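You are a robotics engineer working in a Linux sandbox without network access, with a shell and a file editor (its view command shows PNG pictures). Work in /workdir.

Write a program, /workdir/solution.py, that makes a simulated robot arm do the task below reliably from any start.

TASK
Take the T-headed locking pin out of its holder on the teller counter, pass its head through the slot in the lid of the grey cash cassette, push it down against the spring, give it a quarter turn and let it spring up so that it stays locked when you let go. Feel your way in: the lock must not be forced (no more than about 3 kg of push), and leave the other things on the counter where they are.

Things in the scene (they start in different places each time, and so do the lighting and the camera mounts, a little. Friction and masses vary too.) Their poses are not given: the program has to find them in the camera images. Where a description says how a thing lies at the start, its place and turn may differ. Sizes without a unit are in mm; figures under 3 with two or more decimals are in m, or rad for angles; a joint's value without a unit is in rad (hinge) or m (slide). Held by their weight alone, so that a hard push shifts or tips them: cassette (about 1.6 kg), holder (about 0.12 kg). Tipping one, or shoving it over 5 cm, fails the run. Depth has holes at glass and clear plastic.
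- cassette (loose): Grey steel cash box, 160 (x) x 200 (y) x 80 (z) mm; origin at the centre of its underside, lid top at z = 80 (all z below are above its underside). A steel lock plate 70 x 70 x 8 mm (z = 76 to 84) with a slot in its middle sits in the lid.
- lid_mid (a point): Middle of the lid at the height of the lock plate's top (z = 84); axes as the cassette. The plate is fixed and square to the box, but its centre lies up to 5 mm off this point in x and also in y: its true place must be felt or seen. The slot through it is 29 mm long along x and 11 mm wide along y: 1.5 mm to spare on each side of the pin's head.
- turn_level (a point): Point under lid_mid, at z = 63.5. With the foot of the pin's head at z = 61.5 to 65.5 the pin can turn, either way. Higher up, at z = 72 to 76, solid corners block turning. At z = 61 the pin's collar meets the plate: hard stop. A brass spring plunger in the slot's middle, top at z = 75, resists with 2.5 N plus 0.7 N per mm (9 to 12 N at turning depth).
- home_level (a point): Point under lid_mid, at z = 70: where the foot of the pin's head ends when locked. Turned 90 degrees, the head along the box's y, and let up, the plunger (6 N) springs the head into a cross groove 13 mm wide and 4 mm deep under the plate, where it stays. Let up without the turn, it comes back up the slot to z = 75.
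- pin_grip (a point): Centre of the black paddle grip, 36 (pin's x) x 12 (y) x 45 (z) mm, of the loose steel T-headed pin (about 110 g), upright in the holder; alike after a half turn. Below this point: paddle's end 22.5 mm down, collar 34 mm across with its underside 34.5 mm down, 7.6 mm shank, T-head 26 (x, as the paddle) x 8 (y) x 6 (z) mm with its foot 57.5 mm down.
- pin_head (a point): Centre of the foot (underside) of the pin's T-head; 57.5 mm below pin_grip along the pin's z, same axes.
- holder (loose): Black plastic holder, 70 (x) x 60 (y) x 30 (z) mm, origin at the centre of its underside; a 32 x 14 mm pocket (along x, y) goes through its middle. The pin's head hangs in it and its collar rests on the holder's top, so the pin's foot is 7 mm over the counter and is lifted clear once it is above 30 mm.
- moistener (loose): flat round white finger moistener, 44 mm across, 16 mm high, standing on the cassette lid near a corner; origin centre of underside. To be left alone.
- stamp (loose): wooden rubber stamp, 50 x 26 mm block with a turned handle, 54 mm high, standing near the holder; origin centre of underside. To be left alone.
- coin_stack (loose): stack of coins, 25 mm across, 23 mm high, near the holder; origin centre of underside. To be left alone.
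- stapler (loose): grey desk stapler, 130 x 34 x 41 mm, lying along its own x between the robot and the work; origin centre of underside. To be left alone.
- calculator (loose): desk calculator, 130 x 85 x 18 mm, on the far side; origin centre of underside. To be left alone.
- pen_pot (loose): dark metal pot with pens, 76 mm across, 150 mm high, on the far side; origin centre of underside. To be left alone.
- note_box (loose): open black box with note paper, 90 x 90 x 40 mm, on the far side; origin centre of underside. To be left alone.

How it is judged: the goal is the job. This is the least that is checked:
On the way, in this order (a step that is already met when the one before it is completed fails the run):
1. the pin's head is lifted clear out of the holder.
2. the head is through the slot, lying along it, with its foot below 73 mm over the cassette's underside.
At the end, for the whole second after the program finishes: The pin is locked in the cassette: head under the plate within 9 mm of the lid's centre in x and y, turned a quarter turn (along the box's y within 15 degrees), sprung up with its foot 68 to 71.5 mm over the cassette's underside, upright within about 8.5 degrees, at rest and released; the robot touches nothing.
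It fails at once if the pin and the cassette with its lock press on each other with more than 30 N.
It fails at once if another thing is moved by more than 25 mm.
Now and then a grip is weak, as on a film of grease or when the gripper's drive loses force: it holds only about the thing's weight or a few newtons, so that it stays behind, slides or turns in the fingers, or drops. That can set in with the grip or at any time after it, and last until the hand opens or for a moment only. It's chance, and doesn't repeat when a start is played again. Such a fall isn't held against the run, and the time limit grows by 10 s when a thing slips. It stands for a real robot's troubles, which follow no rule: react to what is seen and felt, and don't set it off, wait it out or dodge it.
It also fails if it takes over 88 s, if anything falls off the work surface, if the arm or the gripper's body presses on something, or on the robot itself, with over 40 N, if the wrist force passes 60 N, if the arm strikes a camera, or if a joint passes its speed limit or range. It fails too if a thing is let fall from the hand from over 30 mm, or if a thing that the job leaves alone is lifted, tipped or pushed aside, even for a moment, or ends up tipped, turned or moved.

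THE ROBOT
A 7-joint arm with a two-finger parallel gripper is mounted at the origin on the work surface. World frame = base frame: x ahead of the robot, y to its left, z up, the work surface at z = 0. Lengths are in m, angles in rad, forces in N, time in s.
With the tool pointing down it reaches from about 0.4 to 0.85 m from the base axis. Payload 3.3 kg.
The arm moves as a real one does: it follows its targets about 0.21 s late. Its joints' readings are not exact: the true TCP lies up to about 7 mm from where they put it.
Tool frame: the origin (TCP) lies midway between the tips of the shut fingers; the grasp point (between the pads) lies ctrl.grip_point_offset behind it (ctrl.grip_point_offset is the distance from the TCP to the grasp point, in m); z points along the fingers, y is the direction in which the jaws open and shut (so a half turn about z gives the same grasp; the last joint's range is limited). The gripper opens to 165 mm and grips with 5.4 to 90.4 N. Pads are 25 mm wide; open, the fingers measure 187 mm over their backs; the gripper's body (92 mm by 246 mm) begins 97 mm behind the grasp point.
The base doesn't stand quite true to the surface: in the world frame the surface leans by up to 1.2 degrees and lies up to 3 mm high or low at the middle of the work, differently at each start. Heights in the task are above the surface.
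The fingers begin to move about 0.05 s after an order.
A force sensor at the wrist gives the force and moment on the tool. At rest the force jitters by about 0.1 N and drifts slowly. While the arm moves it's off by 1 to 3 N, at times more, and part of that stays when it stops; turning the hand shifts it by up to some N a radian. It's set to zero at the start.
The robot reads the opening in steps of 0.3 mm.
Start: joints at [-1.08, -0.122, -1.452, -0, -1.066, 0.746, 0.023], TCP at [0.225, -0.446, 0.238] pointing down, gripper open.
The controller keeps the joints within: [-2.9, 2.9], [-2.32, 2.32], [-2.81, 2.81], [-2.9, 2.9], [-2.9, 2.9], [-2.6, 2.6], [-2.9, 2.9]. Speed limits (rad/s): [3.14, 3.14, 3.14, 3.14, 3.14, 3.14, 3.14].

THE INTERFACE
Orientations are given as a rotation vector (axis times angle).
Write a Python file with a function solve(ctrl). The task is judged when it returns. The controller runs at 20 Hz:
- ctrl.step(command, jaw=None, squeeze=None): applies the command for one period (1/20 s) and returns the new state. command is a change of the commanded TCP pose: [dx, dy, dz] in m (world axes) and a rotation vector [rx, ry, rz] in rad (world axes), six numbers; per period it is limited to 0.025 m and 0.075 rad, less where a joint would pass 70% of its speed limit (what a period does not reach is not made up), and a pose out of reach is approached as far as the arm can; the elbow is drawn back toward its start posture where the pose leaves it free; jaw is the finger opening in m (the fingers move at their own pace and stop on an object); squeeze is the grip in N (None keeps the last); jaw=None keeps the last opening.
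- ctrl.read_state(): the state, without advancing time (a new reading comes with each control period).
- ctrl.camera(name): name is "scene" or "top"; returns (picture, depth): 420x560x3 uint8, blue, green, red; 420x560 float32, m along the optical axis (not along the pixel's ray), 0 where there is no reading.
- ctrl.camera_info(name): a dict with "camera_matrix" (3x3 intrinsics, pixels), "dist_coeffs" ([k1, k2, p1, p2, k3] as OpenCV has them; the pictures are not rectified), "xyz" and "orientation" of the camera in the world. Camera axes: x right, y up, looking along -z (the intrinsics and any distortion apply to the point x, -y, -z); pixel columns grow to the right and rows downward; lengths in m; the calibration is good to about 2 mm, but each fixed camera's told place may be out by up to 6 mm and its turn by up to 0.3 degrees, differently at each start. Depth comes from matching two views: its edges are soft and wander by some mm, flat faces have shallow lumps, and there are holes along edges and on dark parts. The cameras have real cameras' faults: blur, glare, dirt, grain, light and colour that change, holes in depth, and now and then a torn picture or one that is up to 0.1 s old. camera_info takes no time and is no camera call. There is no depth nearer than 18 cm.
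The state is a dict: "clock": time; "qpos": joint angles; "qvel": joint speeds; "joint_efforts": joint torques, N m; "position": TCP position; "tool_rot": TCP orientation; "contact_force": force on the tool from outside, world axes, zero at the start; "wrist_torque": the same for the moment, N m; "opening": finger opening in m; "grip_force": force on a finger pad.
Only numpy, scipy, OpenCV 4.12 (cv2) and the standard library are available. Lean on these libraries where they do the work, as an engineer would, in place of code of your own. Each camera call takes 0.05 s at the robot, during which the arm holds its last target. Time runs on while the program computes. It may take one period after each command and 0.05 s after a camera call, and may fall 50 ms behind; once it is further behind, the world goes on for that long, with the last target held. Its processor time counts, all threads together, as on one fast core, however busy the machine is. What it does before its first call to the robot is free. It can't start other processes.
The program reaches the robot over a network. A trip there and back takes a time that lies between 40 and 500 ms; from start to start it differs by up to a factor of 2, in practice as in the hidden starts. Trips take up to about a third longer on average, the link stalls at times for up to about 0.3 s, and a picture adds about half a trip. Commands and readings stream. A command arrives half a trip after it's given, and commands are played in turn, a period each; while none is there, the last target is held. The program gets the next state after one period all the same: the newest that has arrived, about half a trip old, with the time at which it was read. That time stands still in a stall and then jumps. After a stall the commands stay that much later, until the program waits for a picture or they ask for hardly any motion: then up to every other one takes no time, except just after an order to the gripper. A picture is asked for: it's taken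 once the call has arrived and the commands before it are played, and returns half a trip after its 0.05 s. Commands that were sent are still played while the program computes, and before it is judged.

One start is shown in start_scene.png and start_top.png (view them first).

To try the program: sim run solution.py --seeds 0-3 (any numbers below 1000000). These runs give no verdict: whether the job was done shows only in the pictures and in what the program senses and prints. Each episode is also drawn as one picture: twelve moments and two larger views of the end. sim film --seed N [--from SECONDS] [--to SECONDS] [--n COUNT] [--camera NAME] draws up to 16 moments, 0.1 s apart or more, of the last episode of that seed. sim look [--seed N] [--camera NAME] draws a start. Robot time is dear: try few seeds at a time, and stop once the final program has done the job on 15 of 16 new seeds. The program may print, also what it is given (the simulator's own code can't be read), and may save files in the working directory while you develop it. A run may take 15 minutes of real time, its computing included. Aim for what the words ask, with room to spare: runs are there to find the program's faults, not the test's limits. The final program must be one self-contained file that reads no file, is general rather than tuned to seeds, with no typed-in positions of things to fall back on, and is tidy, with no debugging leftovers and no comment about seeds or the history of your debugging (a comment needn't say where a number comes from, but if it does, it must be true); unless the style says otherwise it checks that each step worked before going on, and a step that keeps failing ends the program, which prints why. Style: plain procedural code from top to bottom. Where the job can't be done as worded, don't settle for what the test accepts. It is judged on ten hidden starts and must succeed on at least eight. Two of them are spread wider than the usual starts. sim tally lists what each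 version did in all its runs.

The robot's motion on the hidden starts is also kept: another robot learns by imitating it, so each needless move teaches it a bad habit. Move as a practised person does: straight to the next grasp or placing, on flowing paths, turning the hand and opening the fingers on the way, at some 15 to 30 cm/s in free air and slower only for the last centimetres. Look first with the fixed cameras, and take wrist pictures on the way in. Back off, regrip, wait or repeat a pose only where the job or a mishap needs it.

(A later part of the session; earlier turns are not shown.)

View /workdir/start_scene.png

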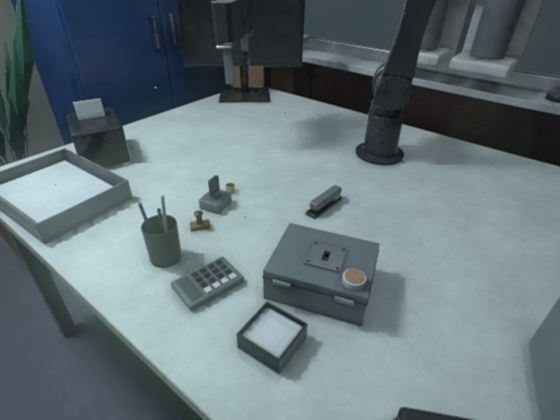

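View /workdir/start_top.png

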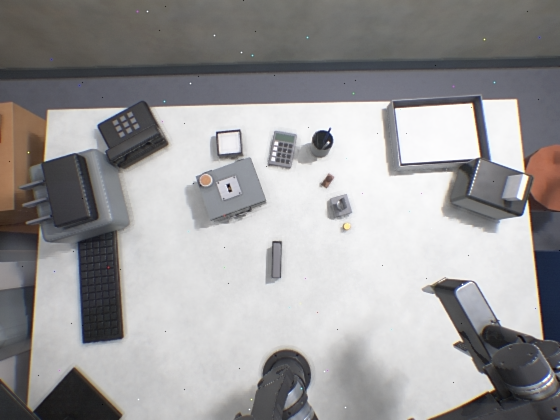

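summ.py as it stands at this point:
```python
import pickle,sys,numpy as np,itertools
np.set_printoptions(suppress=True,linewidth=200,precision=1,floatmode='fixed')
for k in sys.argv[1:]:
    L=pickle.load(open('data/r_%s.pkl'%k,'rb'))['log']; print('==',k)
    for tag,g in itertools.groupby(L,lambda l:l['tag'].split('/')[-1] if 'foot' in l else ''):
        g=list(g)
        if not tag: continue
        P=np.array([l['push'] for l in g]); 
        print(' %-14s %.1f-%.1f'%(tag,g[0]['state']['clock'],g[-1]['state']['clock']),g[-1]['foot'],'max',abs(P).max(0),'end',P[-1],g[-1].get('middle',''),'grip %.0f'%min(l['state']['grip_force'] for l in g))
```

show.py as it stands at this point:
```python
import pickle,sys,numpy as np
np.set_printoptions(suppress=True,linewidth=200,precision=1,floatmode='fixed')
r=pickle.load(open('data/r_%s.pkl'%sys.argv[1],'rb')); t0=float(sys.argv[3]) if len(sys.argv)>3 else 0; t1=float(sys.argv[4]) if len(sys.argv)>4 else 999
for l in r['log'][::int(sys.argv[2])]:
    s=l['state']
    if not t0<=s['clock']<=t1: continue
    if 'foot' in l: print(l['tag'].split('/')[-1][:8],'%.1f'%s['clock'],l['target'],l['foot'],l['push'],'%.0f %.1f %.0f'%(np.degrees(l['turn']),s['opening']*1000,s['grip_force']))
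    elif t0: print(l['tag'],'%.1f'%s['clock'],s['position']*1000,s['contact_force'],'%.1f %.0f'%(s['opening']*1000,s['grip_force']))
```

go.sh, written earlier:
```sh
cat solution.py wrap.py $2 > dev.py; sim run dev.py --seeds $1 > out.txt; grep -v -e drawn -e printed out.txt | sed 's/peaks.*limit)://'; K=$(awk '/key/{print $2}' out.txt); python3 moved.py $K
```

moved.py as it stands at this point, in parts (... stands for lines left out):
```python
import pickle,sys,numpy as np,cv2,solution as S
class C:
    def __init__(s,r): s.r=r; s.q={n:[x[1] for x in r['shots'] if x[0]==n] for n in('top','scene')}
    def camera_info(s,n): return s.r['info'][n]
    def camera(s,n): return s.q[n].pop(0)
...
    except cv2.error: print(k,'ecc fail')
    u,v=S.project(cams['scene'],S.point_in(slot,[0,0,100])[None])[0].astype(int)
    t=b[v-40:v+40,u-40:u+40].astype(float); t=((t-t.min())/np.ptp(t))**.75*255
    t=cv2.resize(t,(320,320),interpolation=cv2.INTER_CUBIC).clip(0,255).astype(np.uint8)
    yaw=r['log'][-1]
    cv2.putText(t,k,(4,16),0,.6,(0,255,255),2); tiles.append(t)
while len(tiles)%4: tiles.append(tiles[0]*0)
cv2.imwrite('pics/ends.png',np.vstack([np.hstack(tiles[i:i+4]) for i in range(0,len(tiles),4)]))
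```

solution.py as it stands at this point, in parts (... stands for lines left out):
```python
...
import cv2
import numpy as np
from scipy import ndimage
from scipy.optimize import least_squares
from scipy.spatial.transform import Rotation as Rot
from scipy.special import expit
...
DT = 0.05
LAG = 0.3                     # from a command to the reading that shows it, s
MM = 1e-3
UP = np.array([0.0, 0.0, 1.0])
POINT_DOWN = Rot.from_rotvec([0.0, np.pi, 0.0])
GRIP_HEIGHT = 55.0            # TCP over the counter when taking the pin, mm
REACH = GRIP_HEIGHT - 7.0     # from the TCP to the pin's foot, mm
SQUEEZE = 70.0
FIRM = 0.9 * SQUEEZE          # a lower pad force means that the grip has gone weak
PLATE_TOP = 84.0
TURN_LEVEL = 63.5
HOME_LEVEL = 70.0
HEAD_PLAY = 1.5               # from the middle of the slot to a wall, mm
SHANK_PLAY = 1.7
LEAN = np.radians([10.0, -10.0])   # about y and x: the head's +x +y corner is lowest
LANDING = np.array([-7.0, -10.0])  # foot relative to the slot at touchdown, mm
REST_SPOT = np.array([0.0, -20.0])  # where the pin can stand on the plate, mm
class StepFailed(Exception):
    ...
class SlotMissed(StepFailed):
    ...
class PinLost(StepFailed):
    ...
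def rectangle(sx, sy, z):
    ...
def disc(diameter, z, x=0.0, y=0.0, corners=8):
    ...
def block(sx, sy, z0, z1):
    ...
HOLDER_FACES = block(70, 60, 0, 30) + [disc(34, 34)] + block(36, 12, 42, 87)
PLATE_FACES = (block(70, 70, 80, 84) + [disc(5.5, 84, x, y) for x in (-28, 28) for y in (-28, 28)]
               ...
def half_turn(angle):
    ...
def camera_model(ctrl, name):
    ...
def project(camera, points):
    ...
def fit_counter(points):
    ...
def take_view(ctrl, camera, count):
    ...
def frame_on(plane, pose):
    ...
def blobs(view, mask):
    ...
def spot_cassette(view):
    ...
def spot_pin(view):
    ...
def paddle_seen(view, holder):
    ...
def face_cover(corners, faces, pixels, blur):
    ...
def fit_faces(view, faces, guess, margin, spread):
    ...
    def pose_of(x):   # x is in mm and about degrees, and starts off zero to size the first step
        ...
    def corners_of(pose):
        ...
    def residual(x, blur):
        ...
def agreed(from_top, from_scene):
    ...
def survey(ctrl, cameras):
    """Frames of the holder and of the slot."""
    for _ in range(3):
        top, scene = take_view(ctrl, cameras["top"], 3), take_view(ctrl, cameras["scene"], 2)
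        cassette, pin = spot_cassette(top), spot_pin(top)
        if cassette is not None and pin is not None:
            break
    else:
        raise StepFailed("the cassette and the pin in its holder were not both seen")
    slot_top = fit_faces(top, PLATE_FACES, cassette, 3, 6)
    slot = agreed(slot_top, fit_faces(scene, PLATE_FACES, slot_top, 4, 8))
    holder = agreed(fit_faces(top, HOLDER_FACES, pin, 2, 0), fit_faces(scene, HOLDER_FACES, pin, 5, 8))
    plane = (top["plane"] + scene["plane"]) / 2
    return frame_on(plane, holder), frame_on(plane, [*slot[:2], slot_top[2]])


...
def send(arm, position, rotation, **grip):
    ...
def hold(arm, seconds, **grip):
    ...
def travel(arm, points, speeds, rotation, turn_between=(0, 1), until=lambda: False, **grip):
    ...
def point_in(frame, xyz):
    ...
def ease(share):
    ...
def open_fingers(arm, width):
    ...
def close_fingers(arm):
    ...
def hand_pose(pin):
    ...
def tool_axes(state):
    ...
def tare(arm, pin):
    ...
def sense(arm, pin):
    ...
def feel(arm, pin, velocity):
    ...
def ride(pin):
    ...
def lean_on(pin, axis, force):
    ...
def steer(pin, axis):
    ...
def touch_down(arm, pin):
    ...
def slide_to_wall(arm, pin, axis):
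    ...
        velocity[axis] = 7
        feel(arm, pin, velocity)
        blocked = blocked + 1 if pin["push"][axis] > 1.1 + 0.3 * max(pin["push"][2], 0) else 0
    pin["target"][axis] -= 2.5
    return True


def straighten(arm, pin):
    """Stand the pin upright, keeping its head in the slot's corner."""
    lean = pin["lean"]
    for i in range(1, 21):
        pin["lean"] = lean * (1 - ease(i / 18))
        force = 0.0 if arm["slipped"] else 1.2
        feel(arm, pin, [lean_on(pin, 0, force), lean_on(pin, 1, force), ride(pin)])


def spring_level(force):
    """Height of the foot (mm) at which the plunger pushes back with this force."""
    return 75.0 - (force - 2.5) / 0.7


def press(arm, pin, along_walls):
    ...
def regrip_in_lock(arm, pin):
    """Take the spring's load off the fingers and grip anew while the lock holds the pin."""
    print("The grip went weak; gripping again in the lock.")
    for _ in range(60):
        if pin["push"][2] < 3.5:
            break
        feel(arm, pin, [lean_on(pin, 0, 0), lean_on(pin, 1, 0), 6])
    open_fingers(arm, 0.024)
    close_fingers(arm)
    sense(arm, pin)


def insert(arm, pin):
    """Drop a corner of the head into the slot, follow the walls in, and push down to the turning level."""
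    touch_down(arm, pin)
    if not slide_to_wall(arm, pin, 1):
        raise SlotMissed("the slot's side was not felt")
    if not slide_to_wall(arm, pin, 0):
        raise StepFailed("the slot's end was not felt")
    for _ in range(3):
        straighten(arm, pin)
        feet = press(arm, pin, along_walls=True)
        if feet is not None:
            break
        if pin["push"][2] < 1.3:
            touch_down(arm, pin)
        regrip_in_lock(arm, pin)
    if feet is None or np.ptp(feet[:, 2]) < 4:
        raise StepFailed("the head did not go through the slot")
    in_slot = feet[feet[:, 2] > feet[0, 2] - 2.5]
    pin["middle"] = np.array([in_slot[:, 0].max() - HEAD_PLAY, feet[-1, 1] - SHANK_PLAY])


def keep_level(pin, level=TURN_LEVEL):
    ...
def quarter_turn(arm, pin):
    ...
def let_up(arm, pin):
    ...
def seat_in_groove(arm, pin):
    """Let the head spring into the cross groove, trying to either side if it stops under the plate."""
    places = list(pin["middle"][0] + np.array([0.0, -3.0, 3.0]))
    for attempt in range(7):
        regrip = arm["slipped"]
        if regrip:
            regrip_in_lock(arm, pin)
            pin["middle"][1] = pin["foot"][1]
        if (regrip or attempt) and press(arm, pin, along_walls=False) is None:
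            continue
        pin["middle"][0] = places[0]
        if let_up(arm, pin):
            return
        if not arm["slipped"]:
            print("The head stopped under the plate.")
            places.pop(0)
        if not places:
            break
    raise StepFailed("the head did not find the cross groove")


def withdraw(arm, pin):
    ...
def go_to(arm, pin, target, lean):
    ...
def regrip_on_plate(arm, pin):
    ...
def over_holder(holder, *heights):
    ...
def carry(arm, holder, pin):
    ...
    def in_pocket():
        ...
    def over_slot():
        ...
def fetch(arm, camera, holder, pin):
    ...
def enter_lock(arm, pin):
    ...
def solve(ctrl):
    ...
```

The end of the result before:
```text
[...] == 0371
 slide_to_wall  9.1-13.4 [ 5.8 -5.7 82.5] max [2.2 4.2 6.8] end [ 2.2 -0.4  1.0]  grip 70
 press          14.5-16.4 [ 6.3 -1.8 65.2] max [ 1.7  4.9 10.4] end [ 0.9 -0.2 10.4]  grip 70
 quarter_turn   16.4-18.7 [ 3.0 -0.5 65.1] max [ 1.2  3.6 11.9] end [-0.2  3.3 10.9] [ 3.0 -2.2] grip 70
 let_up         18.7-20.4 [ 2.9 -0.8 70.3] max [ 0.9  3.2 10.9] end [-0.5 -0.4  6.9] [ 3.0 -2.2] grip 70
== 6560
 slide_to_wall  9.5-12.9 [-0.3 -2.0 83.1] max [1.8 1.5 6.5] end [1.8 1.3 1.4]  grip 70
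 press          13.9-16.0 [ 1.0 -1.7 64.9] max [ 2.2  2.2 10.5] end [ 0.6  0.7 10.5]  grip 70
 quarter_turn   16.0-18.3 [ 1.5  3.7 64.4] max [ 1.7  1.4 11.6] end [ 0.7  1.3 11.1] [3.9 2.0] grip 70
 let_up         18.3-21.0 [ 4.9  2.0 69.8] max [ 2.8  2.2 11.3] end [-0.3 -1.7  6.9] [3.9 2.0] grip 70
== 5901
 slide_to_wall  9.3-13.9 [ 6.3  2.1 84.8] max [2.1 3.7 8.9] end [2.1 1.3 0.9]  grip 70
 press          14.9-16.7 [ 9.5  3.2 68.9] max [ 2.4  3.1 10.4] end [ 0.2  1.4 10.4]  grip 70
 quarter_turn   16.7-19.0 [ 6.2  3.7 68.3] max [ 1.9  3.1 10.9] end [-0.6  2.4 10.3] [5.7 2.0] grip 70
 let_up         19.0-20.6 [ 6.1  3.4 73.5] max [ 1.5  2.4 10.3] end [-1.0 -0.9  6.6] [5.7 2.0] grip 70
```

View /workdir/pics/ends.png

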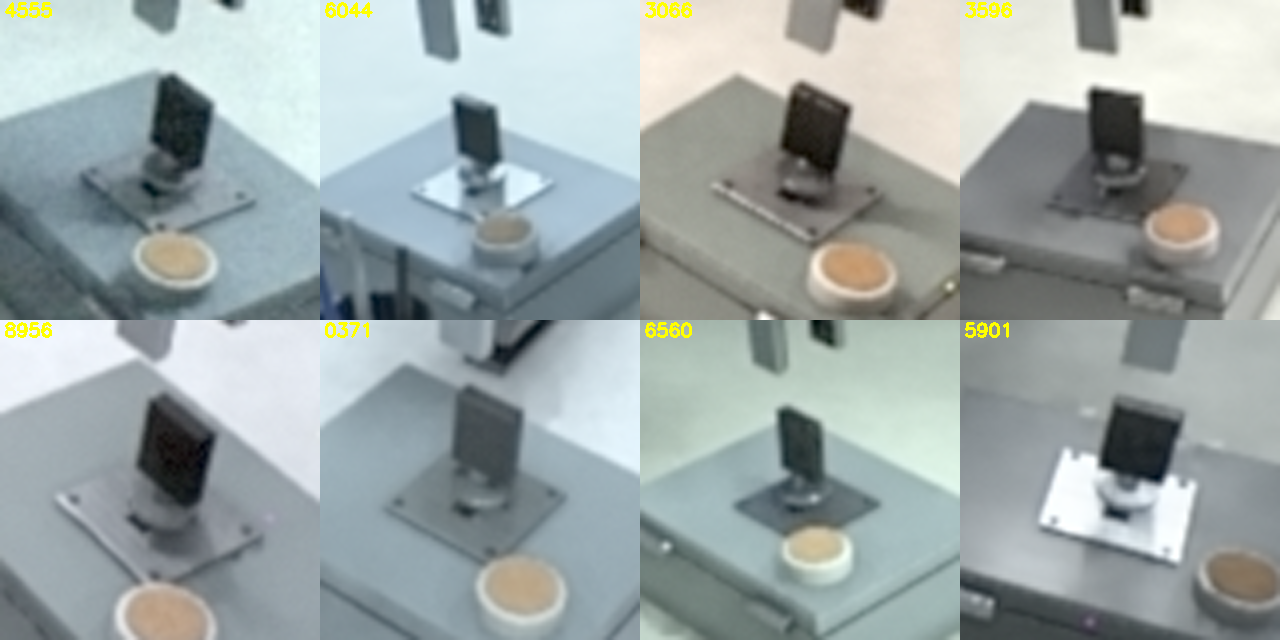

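```bash
cd /workdir; python3 summ.py 2037;  python3 show.py 2037 3 13.5 28; sim film --seed 0 --from 14 --to 22 --n 8
```

```text
== 2037
 touch_down     8.1-9.4 [ -7.3 -10.8  86.6] max [0.3 0.4 1.7] end [-0.1 -0.0  1.7]  grip 70
 slide_to_wall  9.5-14.0 [ 1.8  1.2 80.2] max [2.8 2.9 8.1] end [ 2.8 -0.5  1.2]  grip 70
 straighten     14.0-15.0 [ 2.5  3.3 78.1] max [4.4 1.0 1.6] end [0.2 0.2 0.0]  grip 5
 touch_down     15.0-15.4 [ 1.9  3.4 75.4] max [0.7 0.5 2.7] end [-0.6  0.4  2.7]  grip 5
 straighten     16.2-17.2 [ 2.3  4.0 73.4] max [1.3 1.1 3.2] end [1.1 1.1 3.2]  grip 70
 press          17.2-18.9 [ 5.4  7.5 64.1] max [ 2.4  4.3 10.8] end [ 0.3  1.5 10.8]  grip 70
 quarter_turn   18.9-21.2 [ 7.2  3.6 64.1] max [ 3.5  5.7 18.4] end [ 1.1  1.9 12.3] [8.2 1.9] grip 70
 let_up         21.2-22.4 [ 8.4  2.6 66.5] max [ 2.4  1.8 12.3] end [-0.2 -0.6  4.9] [8.2 1.9] grip 70
 press          22.5-23.4 [ 7.8  1.4 64.8] max [ 2.1  2.2 10.6] end [-0.2 -0.3 10.6] [8.2 1.9] grip 70
 let_up         23.5-27.1 [ 6.8  1.7 66.5] max [ 4.5  1.4 16.0] end [-4.4  0.3  3.9] [5.2 1.9] grip 70
 press          27.2-28.1 [ 4.4  2.2 64.1] max [ 4.8  2.2 10.4] end [-2.6  1.4 10.4] [5.2 1.9] grip 70
 let_up         28.1-32.0 [ 7.0  1.8 66.5] max [ 3.0  1.9 20.0] end [0.4 0.2 5.1] [11.2  1.9] grip 70
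slide_to 13.6 [ 2.8  2.0 79.6] [ 0.2  3.5 81.3] [-0.1  0.2 -0.0] 0 11.7 70
slide_to 13.7 [ 3.8  2.4 79.1] [-0.1  2.7 81.1] [-0.0  0.1  0.2] 0 11.7 70
slide_to 13.9 [ 4.9  2.6 78.5] [ 1.4  1.5 80.3] [ 0.0  0.0 -0.1] 0 11.7 70
straight 14.0 [ 2.9  3.0 78.1] [ 1.9  1.1 80.2] [ 3.8 -1.0  1.3] 0 11.7 70
straight 14.2 [ 1.9  3.7 77.8] [ 2.7  1.2 79.8] [2.8 0.0 0.3] 0 11.7 70
straight 14.3 [ 1.3  4.0 77.3] [ 4.8  2.7 79.0] [ 0.6 -0.2  0.2] 0 12.0 5
straight 14.5 [ 1.2  4.1 76.8] [ 4.4  3.1 78.4] [-0.5 -0.4  0.1] 0 12.0 5
straight 14.6 [ 1.3  4.2 76.2] [ 3.2  3.3 78.5] [-0.4  0.1 -0.2] 0 12.0 5
straight 14.8 [ 1.4  4.2 75.6] [ 2.8  3.4 78.4] [-0.2 -0.0  0.4] 0 12.0 5
straight 14.9 [ 1.4  4.1 75.1] [ 2.6  3.3 78.2] [0.1 0.5 0.0] 0 12.0 5
touch_do 15.1 [ 1.4  4.1 74.1] [ 2.3  3.2 77.8] [0.5 0.1 0.3] 0 12.0 5
touch_do 15.2 [ 1.4  4.1 72.9] [ 2.0  3.3 76.7] [-0.4 -0.2  0.0] 0 12.0 5
touch_do 15.4 [ 1.4  4.1 71.7] [ 1.9  3.4 75.5] [-0.7  0.3  2.0] 0 12.0 5
open_fingers/hold 15.5 [485.1 269.5 132.1] [-3.6 -1.1  1.8] 12.0 5
open_fingers/hold 15.7 [484.9 269.8 131.7] [-4.0  0.0 -0.1] 20.6 0
close_fingers/hold 15.8 [484.8 269.8 131.8] [-3.6 -0.3 -0.1] 23.7 0
close_fingers/hold 16.0 [484.8 269.8 131.9] [-4.2 -1.2  0.2] 11.7 34
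close_fingers/hold 16.1 [484.7 269.7 131.9] [-3.1 -0.4 -0.2] 11.7 70
straight 16.3 [ 1.9  4.5 73.8] [ 1.4  3.3 74.6] [-1.1 -0.4  0.8] 0 11.7 70
straight 16.4 [ 2.7  5.1 73.4] [ 1.3  3.1 74.6] [-1.1 -0.3  0.8] 0 11.7 70
straight 16.6 [ 3.4  5.6 72.9] [ 1.5  2.8 75.1] [-0.6  0.2 -0.3] 0 11.7 70
straight 16.7 [ 4.0  6.1 72.4] [ 1.4  3.9 75.5] [-0.2 -0.4  0.1] 0 11.7 70
straight 16.9 [ 4.6  6.6 71.8] [ 1.6  3.9 74.6] [-0.4  0.0  0.8] 0 11.7 70
straight 17.0 [ 5.0  7.0 71.6] [ 1.7  3.9 74.3] [ 0.6 -0.2  2.7] 0 11.7 70
straight 17.2 [ 5.2  7.5 71.6] [ 2.3  4.0 73.4] [1.1 1.1 3.2] 0 11.7 70
press 17.3 [ 5.2  7.4 70.2] [ 2.9  4.1 72.8] [1.5 2.5 3.8] 0 11.7 70
press 17.5 [ 5.2  6.7 68.9] [ 3.4  4.3 72.2] [1.9 4.1 4.2] 0 11.7 70
press 17.6 [ 5.0  5.6 67.5] [ 4.8  6.1 72.1] [1.8 3.0 3.2] 0 11.7 70
press 17.8 [ 4.6  5.0 66.2] [ 5.8  7.3 71.1] [1.9 2.3 5.1] 0 11.7 70
press 17.9 [ 3.9  5.0 64.8] [ 5.8  7.2 68.9] [1.8 0.2 6.4] 0 11.7 70
press 18.1 [ 3.3  5.5 63.5] [ 5.8  7.2 67.8] [1.5 0.0 7.4] 0 11.7 70
press 18.2 [ 2.7  5.9 62.4] [ 5.8  7.2 66.7] [1.5 0.2 7.6] 0 11.7 70
press 18.4 [ 2.3  6.3 61.5] [ 5.7  7.3 65.8] [0.4 0.7 8.7] 0 11.7 70
press 18.5 [ 2.1  6.5 60.8] [ 5.5  7.5 65.1] [0.4 1.1 9.2] 0 11.7 70
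press 18.7 [ 2.0  6.5 60.4] [ 5.4  7.5 64.6] [0.3 1.5 9.5] 0 11.7 70
press 18.8 [ 1.9  6.5 60.0] [ 5.4  7.5 64.2] [0.5 1.5 9.9] 0 11.7 70
quarter_ 19.0 [ 1.5  6.5 59.7] [ 5.4  7.5 64.0] [ 0.4  1.9 12.0] 1 11.7 70
quarter_ 19.1 [ 1.0  6.6 59.6] [ 5.4  7.5 63.9] [ 0.6  2.2 14.1] 4 11.7 70
quarter_ 19.3 [ 0.5  6.6 60.0] [ 5.4  7.5 63.8] [ 0.9  2.2 14.6] 9 11.7 70
quarter_ 19.4 [ 0.2  6.5 60.5] [ 5.3  7.2 63.8] [ 1.4  2.6 14.3] 15 11.7 70
quarter_ 19.6 [ 0.0  6.1 60.9] [ 5.5  6.3 63.8] [ 1.5  4.3 14.4] 23 11.7 70
quarter_ 19.7 [ 0.3  5.1 61.2] [ 5.8  4.7 63.8] [ 1.8  5.7 13.8] 32 11.7 70
quarter_ 19.9 [ 1.1  4.1 61.0] [ 5.5  4.7 63.6] [-0.9  2.5  9.1] 42 11.7 70
quarter_ 20.0 [ 2.3  4.2 61.0] [ 5.0  4.8 63.5] [0.3 1.2 9.2] 51 11.7 70
quarter_ 20.2 [ 3.2  4.4 60.9] [ 4.7  4.6 63.5] [ 1.3  2.2 11.9] 61 11.7 70
quarter_ 20.3 [ 4.5  4.2 61.0] [ 4.2  5.0 63.6] [ 2.1  2.6 15.9] 69 11.7 70
quarter_ 20.5 [ 5.2  4.0 61.4] [ 4.5  4.8 63.7] [ 3.5  2.9 16.4] 77 11.7 70
quarter_ 20.6 [ 5.5  3.9 61.7] [ 5.3  4.4 63.9] [ 2.1  2.7 12.9] 83 11.7 70
quarter_ 20.8 [ 5.5  3.7 61.5] [ 6.2  4.0 64.0] [ 1.8  2.8 12.0] 88 11.7 70
quarter_ 20.9 [ 5.6  3.5 61.3] [ 6.7  3.9 64.1] [ 1.6  3.0 11.8] 90 11.7 70
quarter_ 21.1 [ 5.9  3.3 61.1] [ 7.0  3.7 64.1] [ 0.7  2.0 11.9] 90 11.7 70
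let_up 21.2 [ 6.2  3.2 61.3] [ 7.2  3.6 64.1] [ 1.1  1.8 12.2] 90 11.7 70
let_up 21.4 [ 6.4  2.5 62.2] [ 7.4  3.5 64.1] [ 1.8  1.7 12.1] 90 11.7 70
let_up 21.5 [ 6.6  1.9 63.1] [ 7.5  3.5 64.1] [ 2.1  1.4 12.2] 90 11.7 70
let_up 21.7 [ 6.8  1.3 64.0] [ 7.8  3.3 64.1] [ 2.1  1.1 11.7] 90 11.7 70
let_up 21.8 [ 6.5  0.9 64.9] [ 8.2  3.0 64.2] [ 1.3  0.7 10.6] 90 11.7 70
let_up 22.0 [ 6.1  0.8 65.8] [ 8.5  2.8 64.6] [1.1 0.8 9.6] 90 11.7 70
let_up 22.1 [ 5.9  0.5 66.7] [ 8.5  2.8 65.3] [0.9 0.3 9.1] 90 11.7 70
let_up 22.3 [ 5.8  0.2 67.6] [ 8.5  2.7 66.1] [0.4 0.4 8.3] 90 11.7 70
let_up 22.4 [ 5.8  0.1 68.3] [ 8.4  2.6 66.5] [-0.2 -0.6  4.9] 90 11.7 70
press 22.6 [ 5.8 -0.0 64.4] [ 8.0  1.8 66.7] [-1.2 -1.0  1.0] 90 11.7 70
press 22.7 [ 6.6  1.1 63.1] [ 7.6  1.3 66.7] [-1.9 -1.6 -0.2] 90 11.7 70
press 22.9 [ 6.9  1.4 61.7] [ 7.6  1.2 66.7] [-2.1 -2.2 -0.4] 90 11.7 70
press 23.0 [ 7.1  1.8 60.4] [ 7.6  1.2 66.6] [-1.7 -1.7  3.2] 90 11.7 70
press 23.2 [ 7.3  2.1 59.2] [ 7.7  1.2 66.1] [-0.6 -0.3  9.1] 90 11.7 70
press 23.3 [ 7.5  2.3 58.7] [ 7.7  1.3 65.2] [-0.6 -0.3 10.0] 90 11.7 70
let_up 23.5 [ 7.2  2.5 58.5] [ 7.8  1.4 64.6] [-0.3 -0.5 11.0] 90 11.7 70
let_up 23.6 [ 6.1  2.8 58.5] [ 7.8  1.4 64.3] [-0.4 -0.1 11.5] 90 11.7 70
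let_up 23.8 [ 4.9  2.9 58.5] [ 7.7  1.5 64.1] [-0.6 -0.1 12.9] 90 11.7 70
let_up 23.9 [ 3.8  3.1 58.7] [ 7.8  1.5 64.0] [-0.8 -0.3 15.1] 90 11.7 70
let_up 24.1 [ 2.7  3.2 59.2] [ 7.7  1.6 63.9] [-1.4  0.2 15.7] 90 11.7 70
let_up 24.2 [ 1.7  3.4 59.6] [ 7.7  1.6 63.9] [-1.8  0.3 14.5] 90 11.7 70
let_up 24.4 [ 1.1  3.5 59.9] [ 7.2  1.7 64.0] [-2.7  0.6 13.0] 90 11.7 70
let_up 24.5 [ 0.9  3.4 60.0] [ 7.0  1.8 64.1] [-3.8  0.9 11.8] 90 11.7 70
let_up 24.7 [ 0.9  3.5 60.1] [ 6.9  1.8 64.1] [-4.2  0.8 11.2] 90 11.7 70
let_up 24.8 [ 1.1  3.6 60.1] [ 6.9  1.8 64.1] [-4.5  0.7 10.9] 90 11.7 70
let_up 25.0 [ 1.4  3.6 60.2] [ 6.9  1.8 64.1] [-4.3  0.9 10.8] 90 11.7 70
let_up 25.1 [ 1.6  3.7 60.3] [ 6.9  1.8 64.1] [-4.4  0.9 10.8] 90 11.7 70
let_up 25.3 [ 1.8  3.8 60.4] [ 6.9  1.8 64.1] [-4.4  0.8 11.0] 90 11.7 70
let_up 25.4 [ 2.0  3.8 60.5] [ 6.9  1.8 64.1] [-4.3  0.8 10.8] 90 11.7 70
let_up 25.6 [ 2.3  3.9 60.6] [ 6.9  1.8 64.1] [-4.4  0.8 10.9] 90 11.7 70
let_up 25.7 [ 2.5  3.9 60.6] [ 6.9  1.8 64.1] [-4.5  0.7 10.9] 90 11.7 70
let_up 25.9 [ 2.7  4.0 60.7] [ 6.9  1.8 64.1] [-4.4  0.7 10.8] 90 11.7 70
let_up 26.0 [ 3.0  4.1 60.8] [ 6.9  1.8 64.1] [-4.4  0.9 10.9] 90 11.7 70
let_up 26.2 [ 3.2  4.1 60.9] [ 6.9  1.8 64.2] [-4.2  1.0 10.1] 90 11.7 70
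let_up 26.3 [ 3.3  4.2 61.8] [ 6.9  1.8 64.2] [-4.1  1.0  9.9] 90 11.7 70
let_up 26.5 [ 3.3  4.3 62.7] [ 6.9  1.8 64.4] [-3.8  0.8  9.1] 90 11.7 70
let_up 26.6 [ 3.2  4.4 63.6] [ 7.0  1.8 64.9] [-3.7  1.1  8.5] 90 11.7 70
let_up 26.8 [ 3.0  4.5 64.5] [ 7.0  1.7 65.5] [-3.9  1.3  7.8] 90 11.7 70
let_up 26.9 [ 3.0  4.6 65.4] [ 7.0  1.7 66.0] [-4.2  1.2  7.4] 90 11.7 70
let_up 26.9 [ 3.1  4.6 65.7] [ 7.0  1.7 66.0] [-4.2  1.2  7.4] 90 11.7 70
press 27.2 [ 3.3  4.7 62.3] [ 5.9  1.8 66.5] [-4.3  0.3  3.9] 90 11.7 70
press 27.4 [ 4.6  4.5 60.9] [ 4.4  2.2 66.4] [-4.3  1.6  7.2] 90 11.7 70
press 27.5 [ 5.4  4.2 60.1] [ 4.3  2.2 65.9] [-4.7  1.7  9.0] 90 11.7 70
press 27.7 [ 5.7  4.0 59.6] [ 4.3  2.3 65.1] [-3.9  2.2  9.2] 90 11.7 70
press 27.8 [ 6.1  3.9 59.2] [ 4.4  2.2 64.6] [-3.2  2.0  9.8] 90 11.7 70
press 28.0 [ 6.4  3.8 58.9] [ 4.4  2.2 64.4] [-2.8  1.6 10.0] 90 11.7 70
picture: /workdir/pics/part_0_0.png
```

```bash
cd /workdir; python3 - <<'E'
s=open('solution.py').read()
def rep(a,b):
    global s
    assert s.count(a)==1,a
    s=s.replace(a,b)
rep('''    for _ in range(3):
        straighten(arm, pin)
        feet = press(arm, pin, along_walls=True)
        if feet is not None:
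            break
        if pin["push"][2] < 1.3:
            touch_down(arm, pin)
        regrip_in_lock(arm, pin)
    if feet is None or np.ptp(feet[:, 2]) < 4:
''','''    straighten(arm, pin)
    feet = press(arm, pin, along_walls=True)
    if feet is None:
        if pin["push"][2] < 1.3:
            touch_down(arm, pin)
        regrip_in_lock(arm, pin)   # firm enough to lift it out, but it may now sit askew
        raise StepFailed("the grip went weak")
    if np.ptp(feet[:, 2]) < 4:
''')
rep('''    lean = pin["lean"]
''','')
rep('pin["lean"] = lean * (1','pin["lean"] = LEAN * (1')
rep('"The grip went weak; gripping again in the lock."','"Gripping again in the lock."')
rep('''    """Let the head spring into the cross groove, trying to either side if it stops under the plate."""
    places = list(pin["middle"][0] + np.array([0.0, -3.0, 3.0]))
    for attempt in range(7):
        regrip = arm["slipped"]
''','''    """Let the head spring into the cross groove.

    If it stops short, letting go once squares a pin that sits askew; then either side is tried.
    """
    places = list(pin["middle"][0] + np.array([0.0, 0.0, 3.0, -3.0]))
    for attempt in range(7):
        regrip = arm["slipped"] or attempt == 1
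''')
open('solution.py','w').write(s)
E
sh go.sh 0-1 inj.py; cp pics/ends.png pics/ends0.png; sh go.sh 4 inj.py; python3 summ.py 2037 3613 0266; sed -n 1,60p solution.py >/dev/null; python3 -c "
import cv2,numpy as np
cv2.imwrite('pics/ends.png',np.hstack([cv2.imread('pics/ends0.png')[:,:640],cv2.imread('pics/ends.png')[:,:320]]))"
```

View /workdir/pics/ends.png

```bash
cd /workdir; sed -n '1,40p;205,700p' solution.py
```

```text
seed 0: ran (40.02 s, 0.33 s of it while the program computed)
   {'wrist_N': 11.1, 'joint_speed': 0.36}
    ('weak', 'straighten', 3)
    key 2037
    INJECT weak straighten
    Gripping again in the lock.
    Trying again: the grip went weak.
    Standing the pin on the plate to grip it anew.
    The pin is locked.
seed 1: ran (48.34 s, 0.28 s of it while the program computed)
   {'wrist_N': 10.24, 'joint_speed': 0.35}
    ('weak', 'press', 25)
    key 3613
    INJECT weak press
    Gripping again in the lock.
    Trying again: the grip went weak.
    Standing the pin on the plate to grip it anew.
    Trying again: the grip went weak.
    Standing the pin on the plate to grip it anew.
    The grip is poor; gripping again.
    The pin is locked.
2 run
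2037 cassette moved ~2.7 mm, 0.1 deg
3613 cassette moved ~6.9 mm, 0.0 deg
seed 4: ran (23.77 s, 0.23 s of it while the program computed)
   {'wrist_N': 10.87, 'joint_speed': 0.36}
    ('offcentre', '', 0)
    key 0266
    The pin is locked.
1 run
0266 cassette moved ~0.5 mm, -0.0 deg
== 2037
 touch_down     7.5-8.9 [ -7.3 -10.8  86.6] max [0.3 0.4 4.0] end [0.2 0.1 4.0]  grip 70
 slide_to_wall  8.9-13.3 [ 2.0  3.0 81.4] max [2.2 2.7 9.1] end [ 2.2 -0.1  0.7]  grip 70
 straighten     13.4-14.3 [ 1.2  4.0 79.3] max [4.1 1.6 1.3] end [0.1 0.5 0.2]  grip 5
 touch_down     14.4-14.9 [ 0.7  3.7 75.6] max [0.8 0.6 2.5] end [-0.4  0.3  2.5]  grip 5
 withdraw       15.6-17.0 [ 0.9  3.5 93.6] max [1.4 0.6 1.0] end [-0.0  0.2 -0.1]  grip 70
 touch_down     18.1-20.0 [ -0.2 -20.9  85.1] max [0.4 0.4 3.7] end [-0.1 -0.1  3.7]  grip 70
 touch_down     23.1-24.4 [ -7.2 -10.8  86.6] max [0.4 0.7 3.2] end [-0.1  0.3  3.2]  grip 70
 slide_to_wall  24.5-29.1 [ 2.5  1.0 79.5] max [2.2 3.1 8.7] end [ 2.2 -1.4  0.7]  grip 70
 straighten     29.1-30.1 [ 3.7  3.9 77.3] max [3.9 1.6 0.9] end [0.1 1.6 0.6]  grip 70
 press          30.1-32.1 [ 4.9  4.5 63.8] max [ 1.7  3.0 10.6] end [-0.3  1.7 10.6]  grip 70
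 quarter_turn   32.2-34.5 [ 7.7 -2.3 63.7] max [ 3.1  5.4 11.2] end [-0.5  2.4 10.2] [ 9.8 -4.0] grip 70
 let_up         34.5-37.0 [ 9.8 -2.9 68.3] max [ 2.2  2.3 10.6] end [ 1.0 -0.7  7.1] [ 9.8 -4.0] grip 70
== 3613
 touch_down     8.4-10.0 [ -6.0 -10.2  84.9] max [0.4 0.3 3.4] end [-0.2 -0.3  3.4]  grip 70
 slide_to_wall  10.1-12.3 [ -1.6 -10.3  83.4] max [2.1 5.5 7.2] end [ 2.1 -1.8  1.4]  grip 70
 straighten     12.4-13.3 [  1.6 -10.8  81.7] max [3.9 2.2 2.3] end [0.2 0.7 0.1]  grip 70
 press          13.4-14.7 [ 1.9 -8.5 71.3] max [1.4 2.5 5.9] end [0.6 2.0 5.2]  grip 5
 regrip_in_lock 14.7-15.9 [ 1.8 -8.6 71.6] max [1.0 1.4 7.2] end [0.3 0.4 3.4]  grip 5
 withdraw       16.7-18.1 [ -1.7 -13.5  93.2] max [1.4 0.9 0.5] end [0.2 0.6 0.2]  grip 70
 touch_down     19.0-21.0 [  0.9 -20.0  83.8] max [0.5 0.4 2.9] end [ 0.2 -0.1  2.9]  grip 70
 touch_down     24.1-25.5 [ -5.9 -10.1  86.3] max [0.6 0.7 2.5] end [0.2 0.3 2.5]  grip 8
 withdraw       25.6-26.3 [-6.3 -9.9 92.0] max [1.0 0.8 4.6] end [ 0.2  0.7 -0.2]  grip 70
 touch_down     27.3-28.9 [  0.9 -20.0  87.8] max [0.7 0.6 3.5] end [-0.3 -0.2  3.5]  grip 70
 touch_down     32.7-34.4 [ -5.9 -10.2  84.5] max [0.6 0.5 4.0] end [0.4 0.2 4.0]  grip 70
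 slide_to_wall  34.4-37.0 [  0.2 -10.4  82.8] max [2.2 5.7 7.4] end [ 2.2 -1.1  1.2]  grip 70
 straighten     37.0-38.0 [ 3.1 -9.7 80.5] max [5.0 1.3 1.8] end [0.5 0.4 0.2]  grip 70
 press          38.0-40.1 [ 2.7 -7.4 64.2] max [ 1.4  2.5 10.5] end [ 1.2  0.8 10.5]  grip 70
 quarter_turn   40.2-42.4 [ 4.5 -2.1 63.9] max [ 1.0  2.6 11.9] end [ 0.3  2.4 10.6] [ 6.5 -3.8] grip 70
 let_up         42.5-45.3 [ 7.3 -3.4 68.8] max [ 3.0  2.8 11.2] end [-0.3 -0.8  7.0] [ 6.5 -3.8] grip 70
== 0266
 touch_down     7.5-8.7 [ -6.9 -11.2  89.4] max [0.5 0.3 4.2] end [ 0.3 -0.2  4.2]  grip 70
 slide_to_wall  8.7-12.9 [ 2.8  0.5 82.7] max [1.8 3.8 7.8] end [1.8 0.4 0.2]  grip 70
 straighten     12.9-13.9 [ 3.7  1.3 80.6] max [4.1 1.6 0.9] end [ 0.6  0.1 -0.2]  grip 70
 press          13.9-15.6 [ 3.0  2.1 66.3] max [ 1.2  4.9 10.6] end [ 0.1  2.0 10.6]  grip 70
 quarter_turn   15.7-17.9 [ 7.1 -6.3 66.2] max [ 2.8  6.7 11.0] end [ 0.2  2.7 10.0] [10.0 -8.0] grip 70
 let_up         18.0-20.7 [13.2 -6.7 71.2] max [ 2.0  3.3 10.6] end [ 0.3 -0.1  6.3] [13.5 -8.0] grip 70
```

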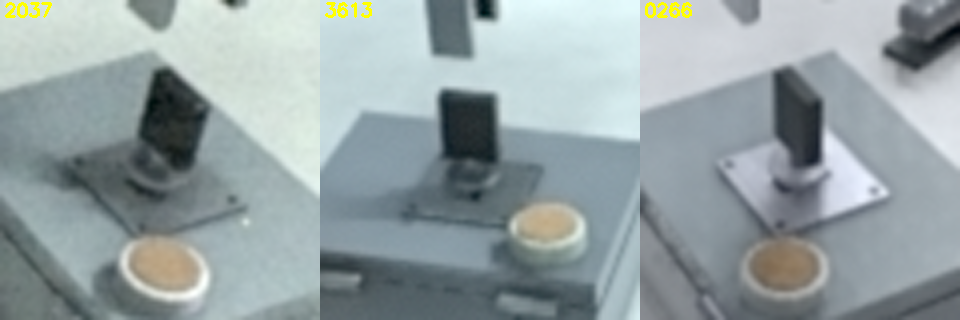

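```text
"""Take the T-headed pin from its holder and lock it into the cash cassette."""
import cv2
import numpy as np
from scipy import ndimage
from scipy.optimize import least_squares
from scipy.spatial.transform import Rotation as Rot
from scipy.special import expit

cv2.setNumThreads(1)

DT = 0.05
LAG = 0.3                     # from a command to the reading that shows it, s
MM = 1e-3
UP = np.array([0.0, 0.0, 1.0])
POINT_DOWN = Rot.from_rotvec([0.0, np.pi, 0.0])

GRIP_HEIGHT = 55.0            # TCP over the counter when taking the pin, mm
REACH = GRIP_HEIGHT - 7.0     # from the TCP to the pin's foot, mm
SQUEEZE = 70.0
FIRM = 0.9 * SQUEEZE          # a lower pad force means that the grip has gone weak
PLATE_TOP = 84.0
TURN_LEVEL = 63.5
HOME_LEVEL = 70.0
HEAD_PLAY = 1.5               # from the middle of the slot to a wall, mm
SHANK_PLAY = 1.7
LEAN = np.radians([10.0, -10.0])   # about y and x: the head's +x +y corner is lowest
LANDING = np.array([-7.0, -10.0])  # foot relative to the slot at touchdown, mm
REST_SPOT = np.array([0.0, -20.0])  # where the pin can stand on the plate, mm


class StepFailed(Exception):
    """A step did not have the effect it should have."""


class SlotMissed(StepFailed):
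    """The head slid over the plate without dropping into the slot."""


class PinLost(StepFailed):
    """The pin is no longer between the fingers."""
    return pose_of(x)


def agreed(from_top, from_scene):
    """The mean of two cameras' poses; the scene camera's is left out if far off, as its view may be blocked."""
    gap = from_scene - from_top
    if np.hypot(gap[0], gap[1]) > 0.022 or abs(gap[2]) > 0.4:
        return from_top
    return from_top + gap / 2


def survey(ctrl, cameras):
    """Frames of the holder and of the slot."""
    for _ in range(3):
        top, scene = take_view(ctrl, cameras["top"], 3), take_view(ctrl, cameras["scene"], 2)
        cassette, pin = spot_cassette(top), spot_pin(top)
        if cassette is not None and pin is not None:
            break
    else:
        raise StepFailed("the cassette and the pin in its holder were not both seen")
    slot_top = fit_faces(top, PLATE_FACES, cassette, 3, 6)
    slot = agreed(slot_top, fit_faces(scene, PLATE_FACES, slot_top, 4, 8))
    holder = agreed(fit_faces(top, HOLDER_FACES, pin, 2, 0), fit_faces(scene, HOLDER_FACES, pin, 5, 8))
    plane = (top["plane"] + scene["plane"]) / 2
    return frame_on(plane, holder), frame_on(plane, [*slot[:2], slot_top[2]])


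# ---------------------------------------------------------------- moving
# `arm` holds the commanded TCP pose, the newest state and what is known about the grip.

def send(arm, position, rotation, **grip):
    """Command a TCP pose for one period."""
    change = np.r_[position - arm["position"], (rotation * arm["rotation"].inv()).as_rotvec()]
    state = arm["ctrl"].step(change, **grip)
    arm.update(position=position, rotation=rotation, fresh=state["clock"] > arm["state"]["clock"], state=state)
    if arm["holding"]:
        arm["slipped"] |= state["grip_force"] < FIRM
        if state["opening"] < 6 * MM:
            arm["holding"] = False
            raise PinLost("the pin has left the fingers")


def hold(arm, seconds, **grip):
    for _ in range(round(seconds / DT)):
        send(arm, arm["position"], arm["rotation"], **grip)


def travel(arm, points, speeds, rotation, turn_between=(0, 1), until=lambda: False, **grip):
    """Follow a polyline in free air with rounded corners, turning the hand between two of its points."""
    points = np.vstack([arm["position"], *points])
    start = arm["rotation"]
    turn = (rotation * start.inv()).as_rotvec()
    seconds = np.linalg.norm(np.diff(points, axis=0), axis=1) / speeds + 1e-3
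    turning = slice(*turn_between)
    seconds[turning] *= max(1.0, np.linalg.norm(turn) / 1.1 / seconds[turning].sum())
    knots = np.r_[0, np.cumsum(seconds)]
    window = np.hanning(13)[1:-1]
    times = np.arange(2 - len(window), knots[-1] / DT + len(window)) * DT
    tracks = [np.interp(times, knots, axis) for axis in points.T]
    tracks.append(np.interp(times, knots[list(turn_between)], [0, 1]))
    for row in np.transpose([np.convolve(t, window / window.sum(), "valid") for t in tracks]):
        send(arm, row[:3], Rot.from_rotvec(turn * row[3]) * start, **grip)
        arm["free_air"].append((arm["state"], arm["holding"]))
        if until():
            return


def point_in(frame, xyz):
    return frame[0] + frame[1].apply(np.array(xyz, float) * MM)


def ease(share):
    share = np.clip(share, 0.0, 1.0)
    return share * share * (3 - 2 * share)


def open_fingers(arm, width):
    arm["holding"] = False
    for _ in range(20):
        hold(arm, DT, jaw=width)
        if arm["state"]["opening"] > width - 3 * MM:
            return
    raise StepFailed("the fingers did not open")


def close_fingers(arm):
    """Grip the paddle, and take a fresh grip if that one is weak."""
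    for _ in range(4):
        for _ in range(25):
            hold(arm, DT, jaw=0.0, squeeze=SQUEEZE)
            if arm["state"]["opening"] < 13 * MM:
                break
        hold(arm, 0.2)
        if arm["state"]["opening"] < 6 * MM:
            raise PinLost("the fingers closed on nothing")
        if arm["state"]["grip_force"] > FIRM and arm["state"]["opening"] < 14 * MM:
            arm.update(holding=True, slipped=False)
            return
        print("The grip is poor; gripping again.")
        open_fingers(arm, 0.024)
    raise StepFailed("no firm grip could be had on the paddle")


# ---------------------------------------------------------------- feeling
# `pin` holds the commanded foot (mm), lean and turn in the slot's frame, and what is felt there.

def hand_pose(pin):
    axes = pin["slot"][1] * Rot.from_euler("ZYX", [pin["turn"], *pin["lean"]])
    return point_in(pin["slot"], pin["target"]) + axes.apply(UP) * REACH * MM, axes * POINT_DOWN


def tool_axes(state):
    return Rot.from_rotvec(state["tool_rot"]).as_matrix()


def tare(arm, pin):
    """Zero the force sensor. Its offset turns with the hand, so that is fitted from the free-air moves."""
    readings = []
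    for _ in range(5):
        hold(arm, DT)
        readings.append(arm["state"]["contact_force"])
    first = tool_axes(arm["free_air"][0][0])
    design = np.vstack([np.c_[tool_axes(state) - first, UP * holding] for state, holding in arm["free_air"]])
    forces = np.hstack([state["contact_force"] for state, _ in arm["free_air"]])
    pin["offset"] = np.linalg.solve(design.T @ design + 0.1 * np.eye(4), design.T @ forces)[:3]
    pin["zero"] = np.mean(readings[1:], axis=0) - tool_axes(arm["state"]) @ pin["offset"]
    sense(arm, pin)


def sense(arm, pin):
    """Update the measured foot, and the push of the pin along +x, +y and downwards."""
    state, (origin, axes) = arm["state"], pin["slot"]
    tool = tool_axes(state)
    pin["foot"] = axes.inv().apply(state["position"] + tool[:, 2] * REACH * MM - origin) / MM
    pin["push"] = axes.inv().apply(state["contact_force"] - pin["zero"] - tool @ pin["offset"]) * [-1, -1, 1]


def feel(arm, pin, velocity):
    """Move the foot for one period (mm/s), standing still while the link stalls."""
    if arm["fresh"]:
        pin["target"] = pin["target"] + np.array(velocity) * DT
    foot, clock = pin["foot"], arm["state"]["clock"]
    send(arm, *hand_pose(pin))
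    sense(arm, pin)
    pin["speed"] = (pin["foot"] - foot) / max(arm["state"]["clock"] - clock, DT)
    if velocity[2] <= 0 and np.linalg.norm(pin["push"]) > 20:
        raise StepFailed("the lock resists too much")


def ride(pin):
    """Vertical speed that keeps the head resting lightly on what is under it."""
    load = pin["push"][2]
    return np.clip(1.5 * (load - 2.5), -4, 0) + np.clip(0.6 * (load - 7), 0, 5)


def lean_on(pin, axis, force):
    """Sideways speed that keeps the pin leaning on a wall of the slot."""
    return np.clip(2.5 * (force - pin["push"][axis]), -12, 5)


def steer(pin, axis):
    """Sideways speed towards the middle of the lock, never straining enough to shift the cassette."""
    middle, target = pin["middle"][axis], pin["target"][axis]
    speed = 3.0 * (middle - pin["foot"][axis] - LAG * pin["speed"][axis])
    speed = np.clip(speed, 5 * (middle - 4.5 - target), 5 * (middle + 4.5 - target))
    speed = np.clip(speed, 4 * (-4.0 - pin["push"][axis]), 4 * (4.0 - pin["push"][axis]))
    return np.clip(speed, -10, 10)


def touch_down(arm, pin):
    """Lower the pin until it bears on something, then take back what is still under way."""
    while pin["push"][2] < 1.3:
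        feel(arm, pin, [0, 0, -8])
        if pin["target"][2] < PLATE_TOP - 26:
            raise StepFailed("nothing was felt under the pin")
    pin["target"][2] += 8 * LAG
    feel(arm, pin, [0, 0, 0])


def slide_to_wall(arm, pin, axis):
    """Slide the head along the slot's x or y; True if a wall stopped it."""
    blocked, floor = 0, pin["foot"][2] - 8.5
    while blocked < 2:
        if arm["slipped"]:
            raise StepFailed("the grip went weak")
        if pin["target"][axis] > 22 or pin["foot"][2] < floor:
            return False
        velocity = [0, lean_on(pin, 1, 0.8), ride(pin)]
        velocity[axis] = 7
        feel(arm, pin, velocity)
        blocked = blocked + 1 if pin["push"][axis] > 1.1 + 0.3 * max(pin["push"][2], 0) else 0
    pin["target"][axis] -= 2.5
    return True


def straighten(arm, pin):
    """Stand the pin upright, keeping its head in the slot's corner."""
    for i in range(1, 21):
        pin["lean"] = LEAN * (1 - ease(i / 18))
        force = 0.0 if arm["slipped"] else 1.2
        feel(arm, pin, [lean_on(pin, 0, force), lean_on(pin, 1, force), ride(pin)])


def spring_level(force):
    """Height of the foot (mm) at which the plunger pushes back with this force."""
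    return 75.0 - (force - 2.5) / 0.7


def press(arm, pin, along_walls):
    """Push down to the turning level, with the plunger's force as depth gauge.

    Returns the places of the foot on the plunger, or None if the grip goes weak.
    """
    feet, errors = [], []
    while spring_level(pin["push"][2]) > TURN_LEVEL + 0.3 or not feet:
        if arm["slipped"]:
            return None
        if along_walls:
            in_slot = spring_level(pin["push"][2]) > 72
            sideways = lean_on(pin, 0, 1.5 if in_slot else 0.0), lean_on(pin, 1, 1.3)
        else:
            sideways = steer(pin, 0), steer(pin, 1)
        feel(arm, pin, [*sideways, -np.clip(1.7 * (spring_level(pin["push"][2]) - TURN_LEVEL), 2.5, 9)])
        if pin["push"][2] > 4.0:
            feet.append(pin["foot"])
            errors.append(pin["foot"][2] - spring_level(pin["push"][2]))
        if pin["target"][2] < 30:
            raise StepFailed("the plunger was not felt")
    pin["height_error"] = np.median(errors[-5:])
    return np.array(feet)


def regrip_in_lock(arm, pin):
    """Take the spring's load off the fingers and grip anew while the lock holds the pin."""
    print("Gripping again in the lock.")
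    for _ in range(60):
        if pin["push"][2] < 3.5:
            break
        feel(arm, pin, [lean_on(pin, 0, 0), lean_on(pin, 1, 0), 6])
    open_fingers(arm, 0.024)
    close_fingers(arm)
    sense(arm, pin)


def insert(arm, pin):
    """Drop a corner of the head into the slot, follow the walls in, and push down to the turning level."""
    touch_down(arm, pin)
    if not slide_to_wall(arm, pin, 1):
        raise SlotMissed("the slot's side was not felt")
    if not slide_to_wall(arm, pin, 0):
        raise StepFailed("the slot's end was not felt")
    straighten(arm, pin)
    feet = press(arm, pin, along_walls=True)
    if feet is None:
        if pin["push"][2] < 1.3:
            touch_down(arm, pin)
        regrip_in_lock(arm, pin)   # firm enough to lift it out, but it may now sit askew
        raise StepFailed("the grip went weak")
    if np.ptp(feet[:, 2]) < 4:
        raise StepFailed("the head did not go through the slot")
    in_slot = feet[feet[:, 2] > feet[0, 2] - 2.5]
    pin["middle"] = np.array([in_slot[:, 0].max() - HEAD_PLAY, feet[-1, 1] - SHANK_PLAY])


def keep_level(pin, level=TURN_LEVEL):
    if pin["push"][2] > 14:
        return 3.0
    return np.clip(1.5 * (level + pin["height_error"] - pin["foot"][2]), -2, 3)


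def quarter_turn(arm, pin):
    """Turn with the shank leaning on the slot's side.

    The pin sits some mm off the hand's axis. The hand's drift across the slot shows how far,
    and so how it must move along the slot for the pin to stay in the middle.
    """
    way = 1 if arm["state"]["qpos"][6] > 0 else -1
    middle, side = pin["middle"].copy(), pin["foot"][1]
    moment, level = arm["state"]["wrist_torque"][2], TURN_LEVEL
    progress, off_axis = 0, 0.0
    for _ in range(120):
        if abs(arm["state"]["wrist_torque"][2] - moment) < 0.3:
            progress += 1
        else:
            level = TURN_LEVEL - 1.5
        angle = np.pi / 2 * ease(progress / 42)
        pin["turn"] = way * angle
        if arm["slipped"]:
            across = steer(pin, 1)
        else:
            turned = np.pi / 2 * ease((progress - LAG / DT) / 42)
            off_axis = np.clip(way * (side - pin["foot"][1]) / max(np.sin(turned), 0.4), -14, 14)
            across = lean_on(pin, 1, 2.1)
        pin["middle"] = middle + off_axis * np.array([1 - np.cos(angle), -way * np.sin(angle)])
        feel(arm, pin, [steer(pin, 0), across, keep_level(pin, level)])
        if progress == 46:
            return
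    raise StepFailed("the pin would not turn")


def let_up(arm, pin):
    """Centre the head and rise with the spring; True if the spring carries it up into the groove."""
    for _ in range(55):
        if abs(pin["middle"][0] - pin["foot"][0]) < 1.3 or arm["slipped"]:
            break
        feel(arm, pin, [steer(pin, 0), steer(pin, 1), keep_level(pin)])
    level = TURN_LEVEL
    while level < HOME_LEVEL - 1.7:
        if level < 66.5:
            feel(arm, pin, [steer(pin, 0), steer(pin, 1), 6])
        else:
            feel(arm, pin, [lean_on(pin, 0, 0), lean_on(pin, 1, 0), 4])
        level = pin["foot"][2] - pin["height_error"]
        if arm["slipped"]:
            return False
        if spring_level(pin["push"][2]) > level + 4:   # the plate has taken over the spring's force
            pin["target"][2] -= 2.5
            return False
    pin["target"][2] -= 0.8
    return abs(spring_level(pin["push"][2]) - level) < 3


def seat_in_groove(arm, pin):
    """Let the head spring into the cross groove.

    If it stops short, letting go once squares a pin that sits askew; then either side is tried.
    """
    places = list(pin["middle"][0] + np.array([0.0, 0.0, 3.0, -3.0]))
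    for attempt in range(7):
        regrip = arm["slipped"] or attempt == 1
        if regrip:
            regrip_in_lock(arm, pin)
            pin["middle"][1] = pin["foot"][1]
        if (regrip or attempt) and press(arm, pin, along_walls=False) is None:
            continue
        pin["middle"][0] = places[0]
        if let_up(arm, pin):
            return
        if not arm["slipped"]:
            print("The head stopped under the plate.")
            places.pop(0)
        if not places:
            break
    raise StepFailed("the head did not find the cross groove")


def withdraw(arm, pin):
    """Lift the head clear of the plate without dragging on the slot's walls."""
    while pin["target"][2] < PLATE_TOP + 12:
        feel(arm, pin, [lean_on(pin, 0, 0), lean_on(pin, 1, 0), 15])
        if pin["push"][2] < -6:
            raise StepFailed("the head is caught under the plate")


def go_to(arm, pin, target, lean):
    pin.update(target=np.array(target, float), lean=lean)
    position, rotation = hand_pose(pin)
    travel(arm, [position], [0.08], rotation)


def regrip_on_plate(arm, pin):
    """Stand the pin on its flat foot beside the slot, which sets it upright, and grip it anew."""
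    go_to(arm, pin, [*REST_SPOT, pin["target"][2]], np.zeros(2))
    tare(arm, pin)
    touch_down(arm, pin)
    hold(arm, 0.2)
    open_fingers(arm, 0.024)
    go_to(arm, pin, [*REST_SPOT, PLATE_TOP], np.zeros(2))
    close_fingers(arm)
    go_to(arm, pin, [*REST_SPOT, PLATE_TOP + 10], np.zeros(2))


# ---------------------------------------------------------------- the job

def over_holder(holder, *heights):
    return [point_in(holder, [0, 0, GRIP_HEIGHT + height]) for height in heights]


def carry(arm, holder, pin):
    """Lift the pin and bring it over the slot; False if the grip went weak with the head still in the pocket.

    After a later slip the pin may hang lower, so the hand then stays high.
    """
    pin.update(target=np.r_[LANDING, PLATE_TOP + 10], lean=LEAN, turn=0.0)
    start, (position, rotation) = arm["position"], hand_pose(pin)

    def in_pocket():
        return np.linalg.norm(arm["position"] - start) < 0.02

    def over_slot():
        return np.linalg.norm((arm["position"] - position)[:2]) < 0.005

    travel(arm, over_holder(holder, 45, 118) + [position + 0.032 * UP, position], [0.12, 0.22, 0.28, 0.07],
           rotation, (1, 3), until=lambda: arm["slipped"] and (in_pocket() or over_slot()))
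    pin["target"][2] += (arm["position"] - position)[2] / MM
    return not in_pocket()


def fetch(arm, camera, holder, pin):
    """Take the pin from the holder and carry it to the lock, going back for it if it stays behind."""
    rotation = holder[1] * POINT_DOWN
    travel(arm, over_holder(holder, 95, 30, 0), [0.3, 0.17, 0.09], rotation, jaw=0.05)
    for _ in range(4):
        hold(arm, 0.15)
        try:
            close_fingers(arm)
            if carry(arm, holder, pin):
                return
            print("The grip went weak in the holder; gripping again.")
            open_fingers(arm, 0.03)
            travel(arm, over_holder(holder, 0), [0.08], rotation)
        except PinLost as reason:
            print(f"Looking for the pin: {reason}.")
            travel(arm, over_holder(holder, 95), [0.25], rotation, jaw=0.05)
            hold(arm, 0.2)
            if not paddle_seen(take_view(arm["ctrl"], camera, 2), holder):
                raise StepFailed("the pin has dropped and is not standing in its holder") from None
            travel(arm, over_holder(holder, 30, 0), [0.17, 0.09], rotation)
    raise StepFailed("the pin could not be taken")


def enter_lock(arm, pin):
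    landing, unsure_grip = LANDING, arm["slipped"]
    for attempt in range(4):
        if unsure_grip:
            print("Standing the pin on the plate to grip it anew.")
            regrip_on_plate(arm, pin)
        if unsure_grip or attempt:
            go_to(arm, pin, [*landing, PLATE_TOP + 10], LEAN)
        tare(arm, pin)
        try:
            insert(arm, pin)
            return
        except PinLost:
            raise
        except SlotMissed as reason:
            print(f"Trying again from further back: {reason}.")
            landing, unsure_grip = LANDING - [5, 9], False
        except StepFailed as reason:
            print(f"Trying again: {reason}.")
            unsure_grip = True
        withdraw(arm, pin)
    raise StepFailed("the head could not be put through the slot")


def solve(ctrl):
    cameras = {name: camera_model(ctrl, name) for name in ("top", "scene")}
    state = ctrl.read_state()
    arm = dict(ctrl=ctrl, state=state, position=state["position"], rotation=Rot.from_rotvec(state["tool_rot"]),
               holding=False, slipped=False, free_air=[])
    try:
        holder, slot = survey(ctrl, cameras)
        pin = dict(slot=slot)
        fetch(arm, cameras["scene"], holder, pin)
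        enter_lock(arm, pin)
        quarter_turn(arm, pin)
        seat_in_groove(arm, pin)
        open_fingers(arm, 0.035)
        travel(arm, [arm["position"] + 0.07 * UP], [0.16], arm["rotation"])
        print("The pin is locked.")
    except StepFailed as reason:
        print(f"Stopped: {reason}.")
```

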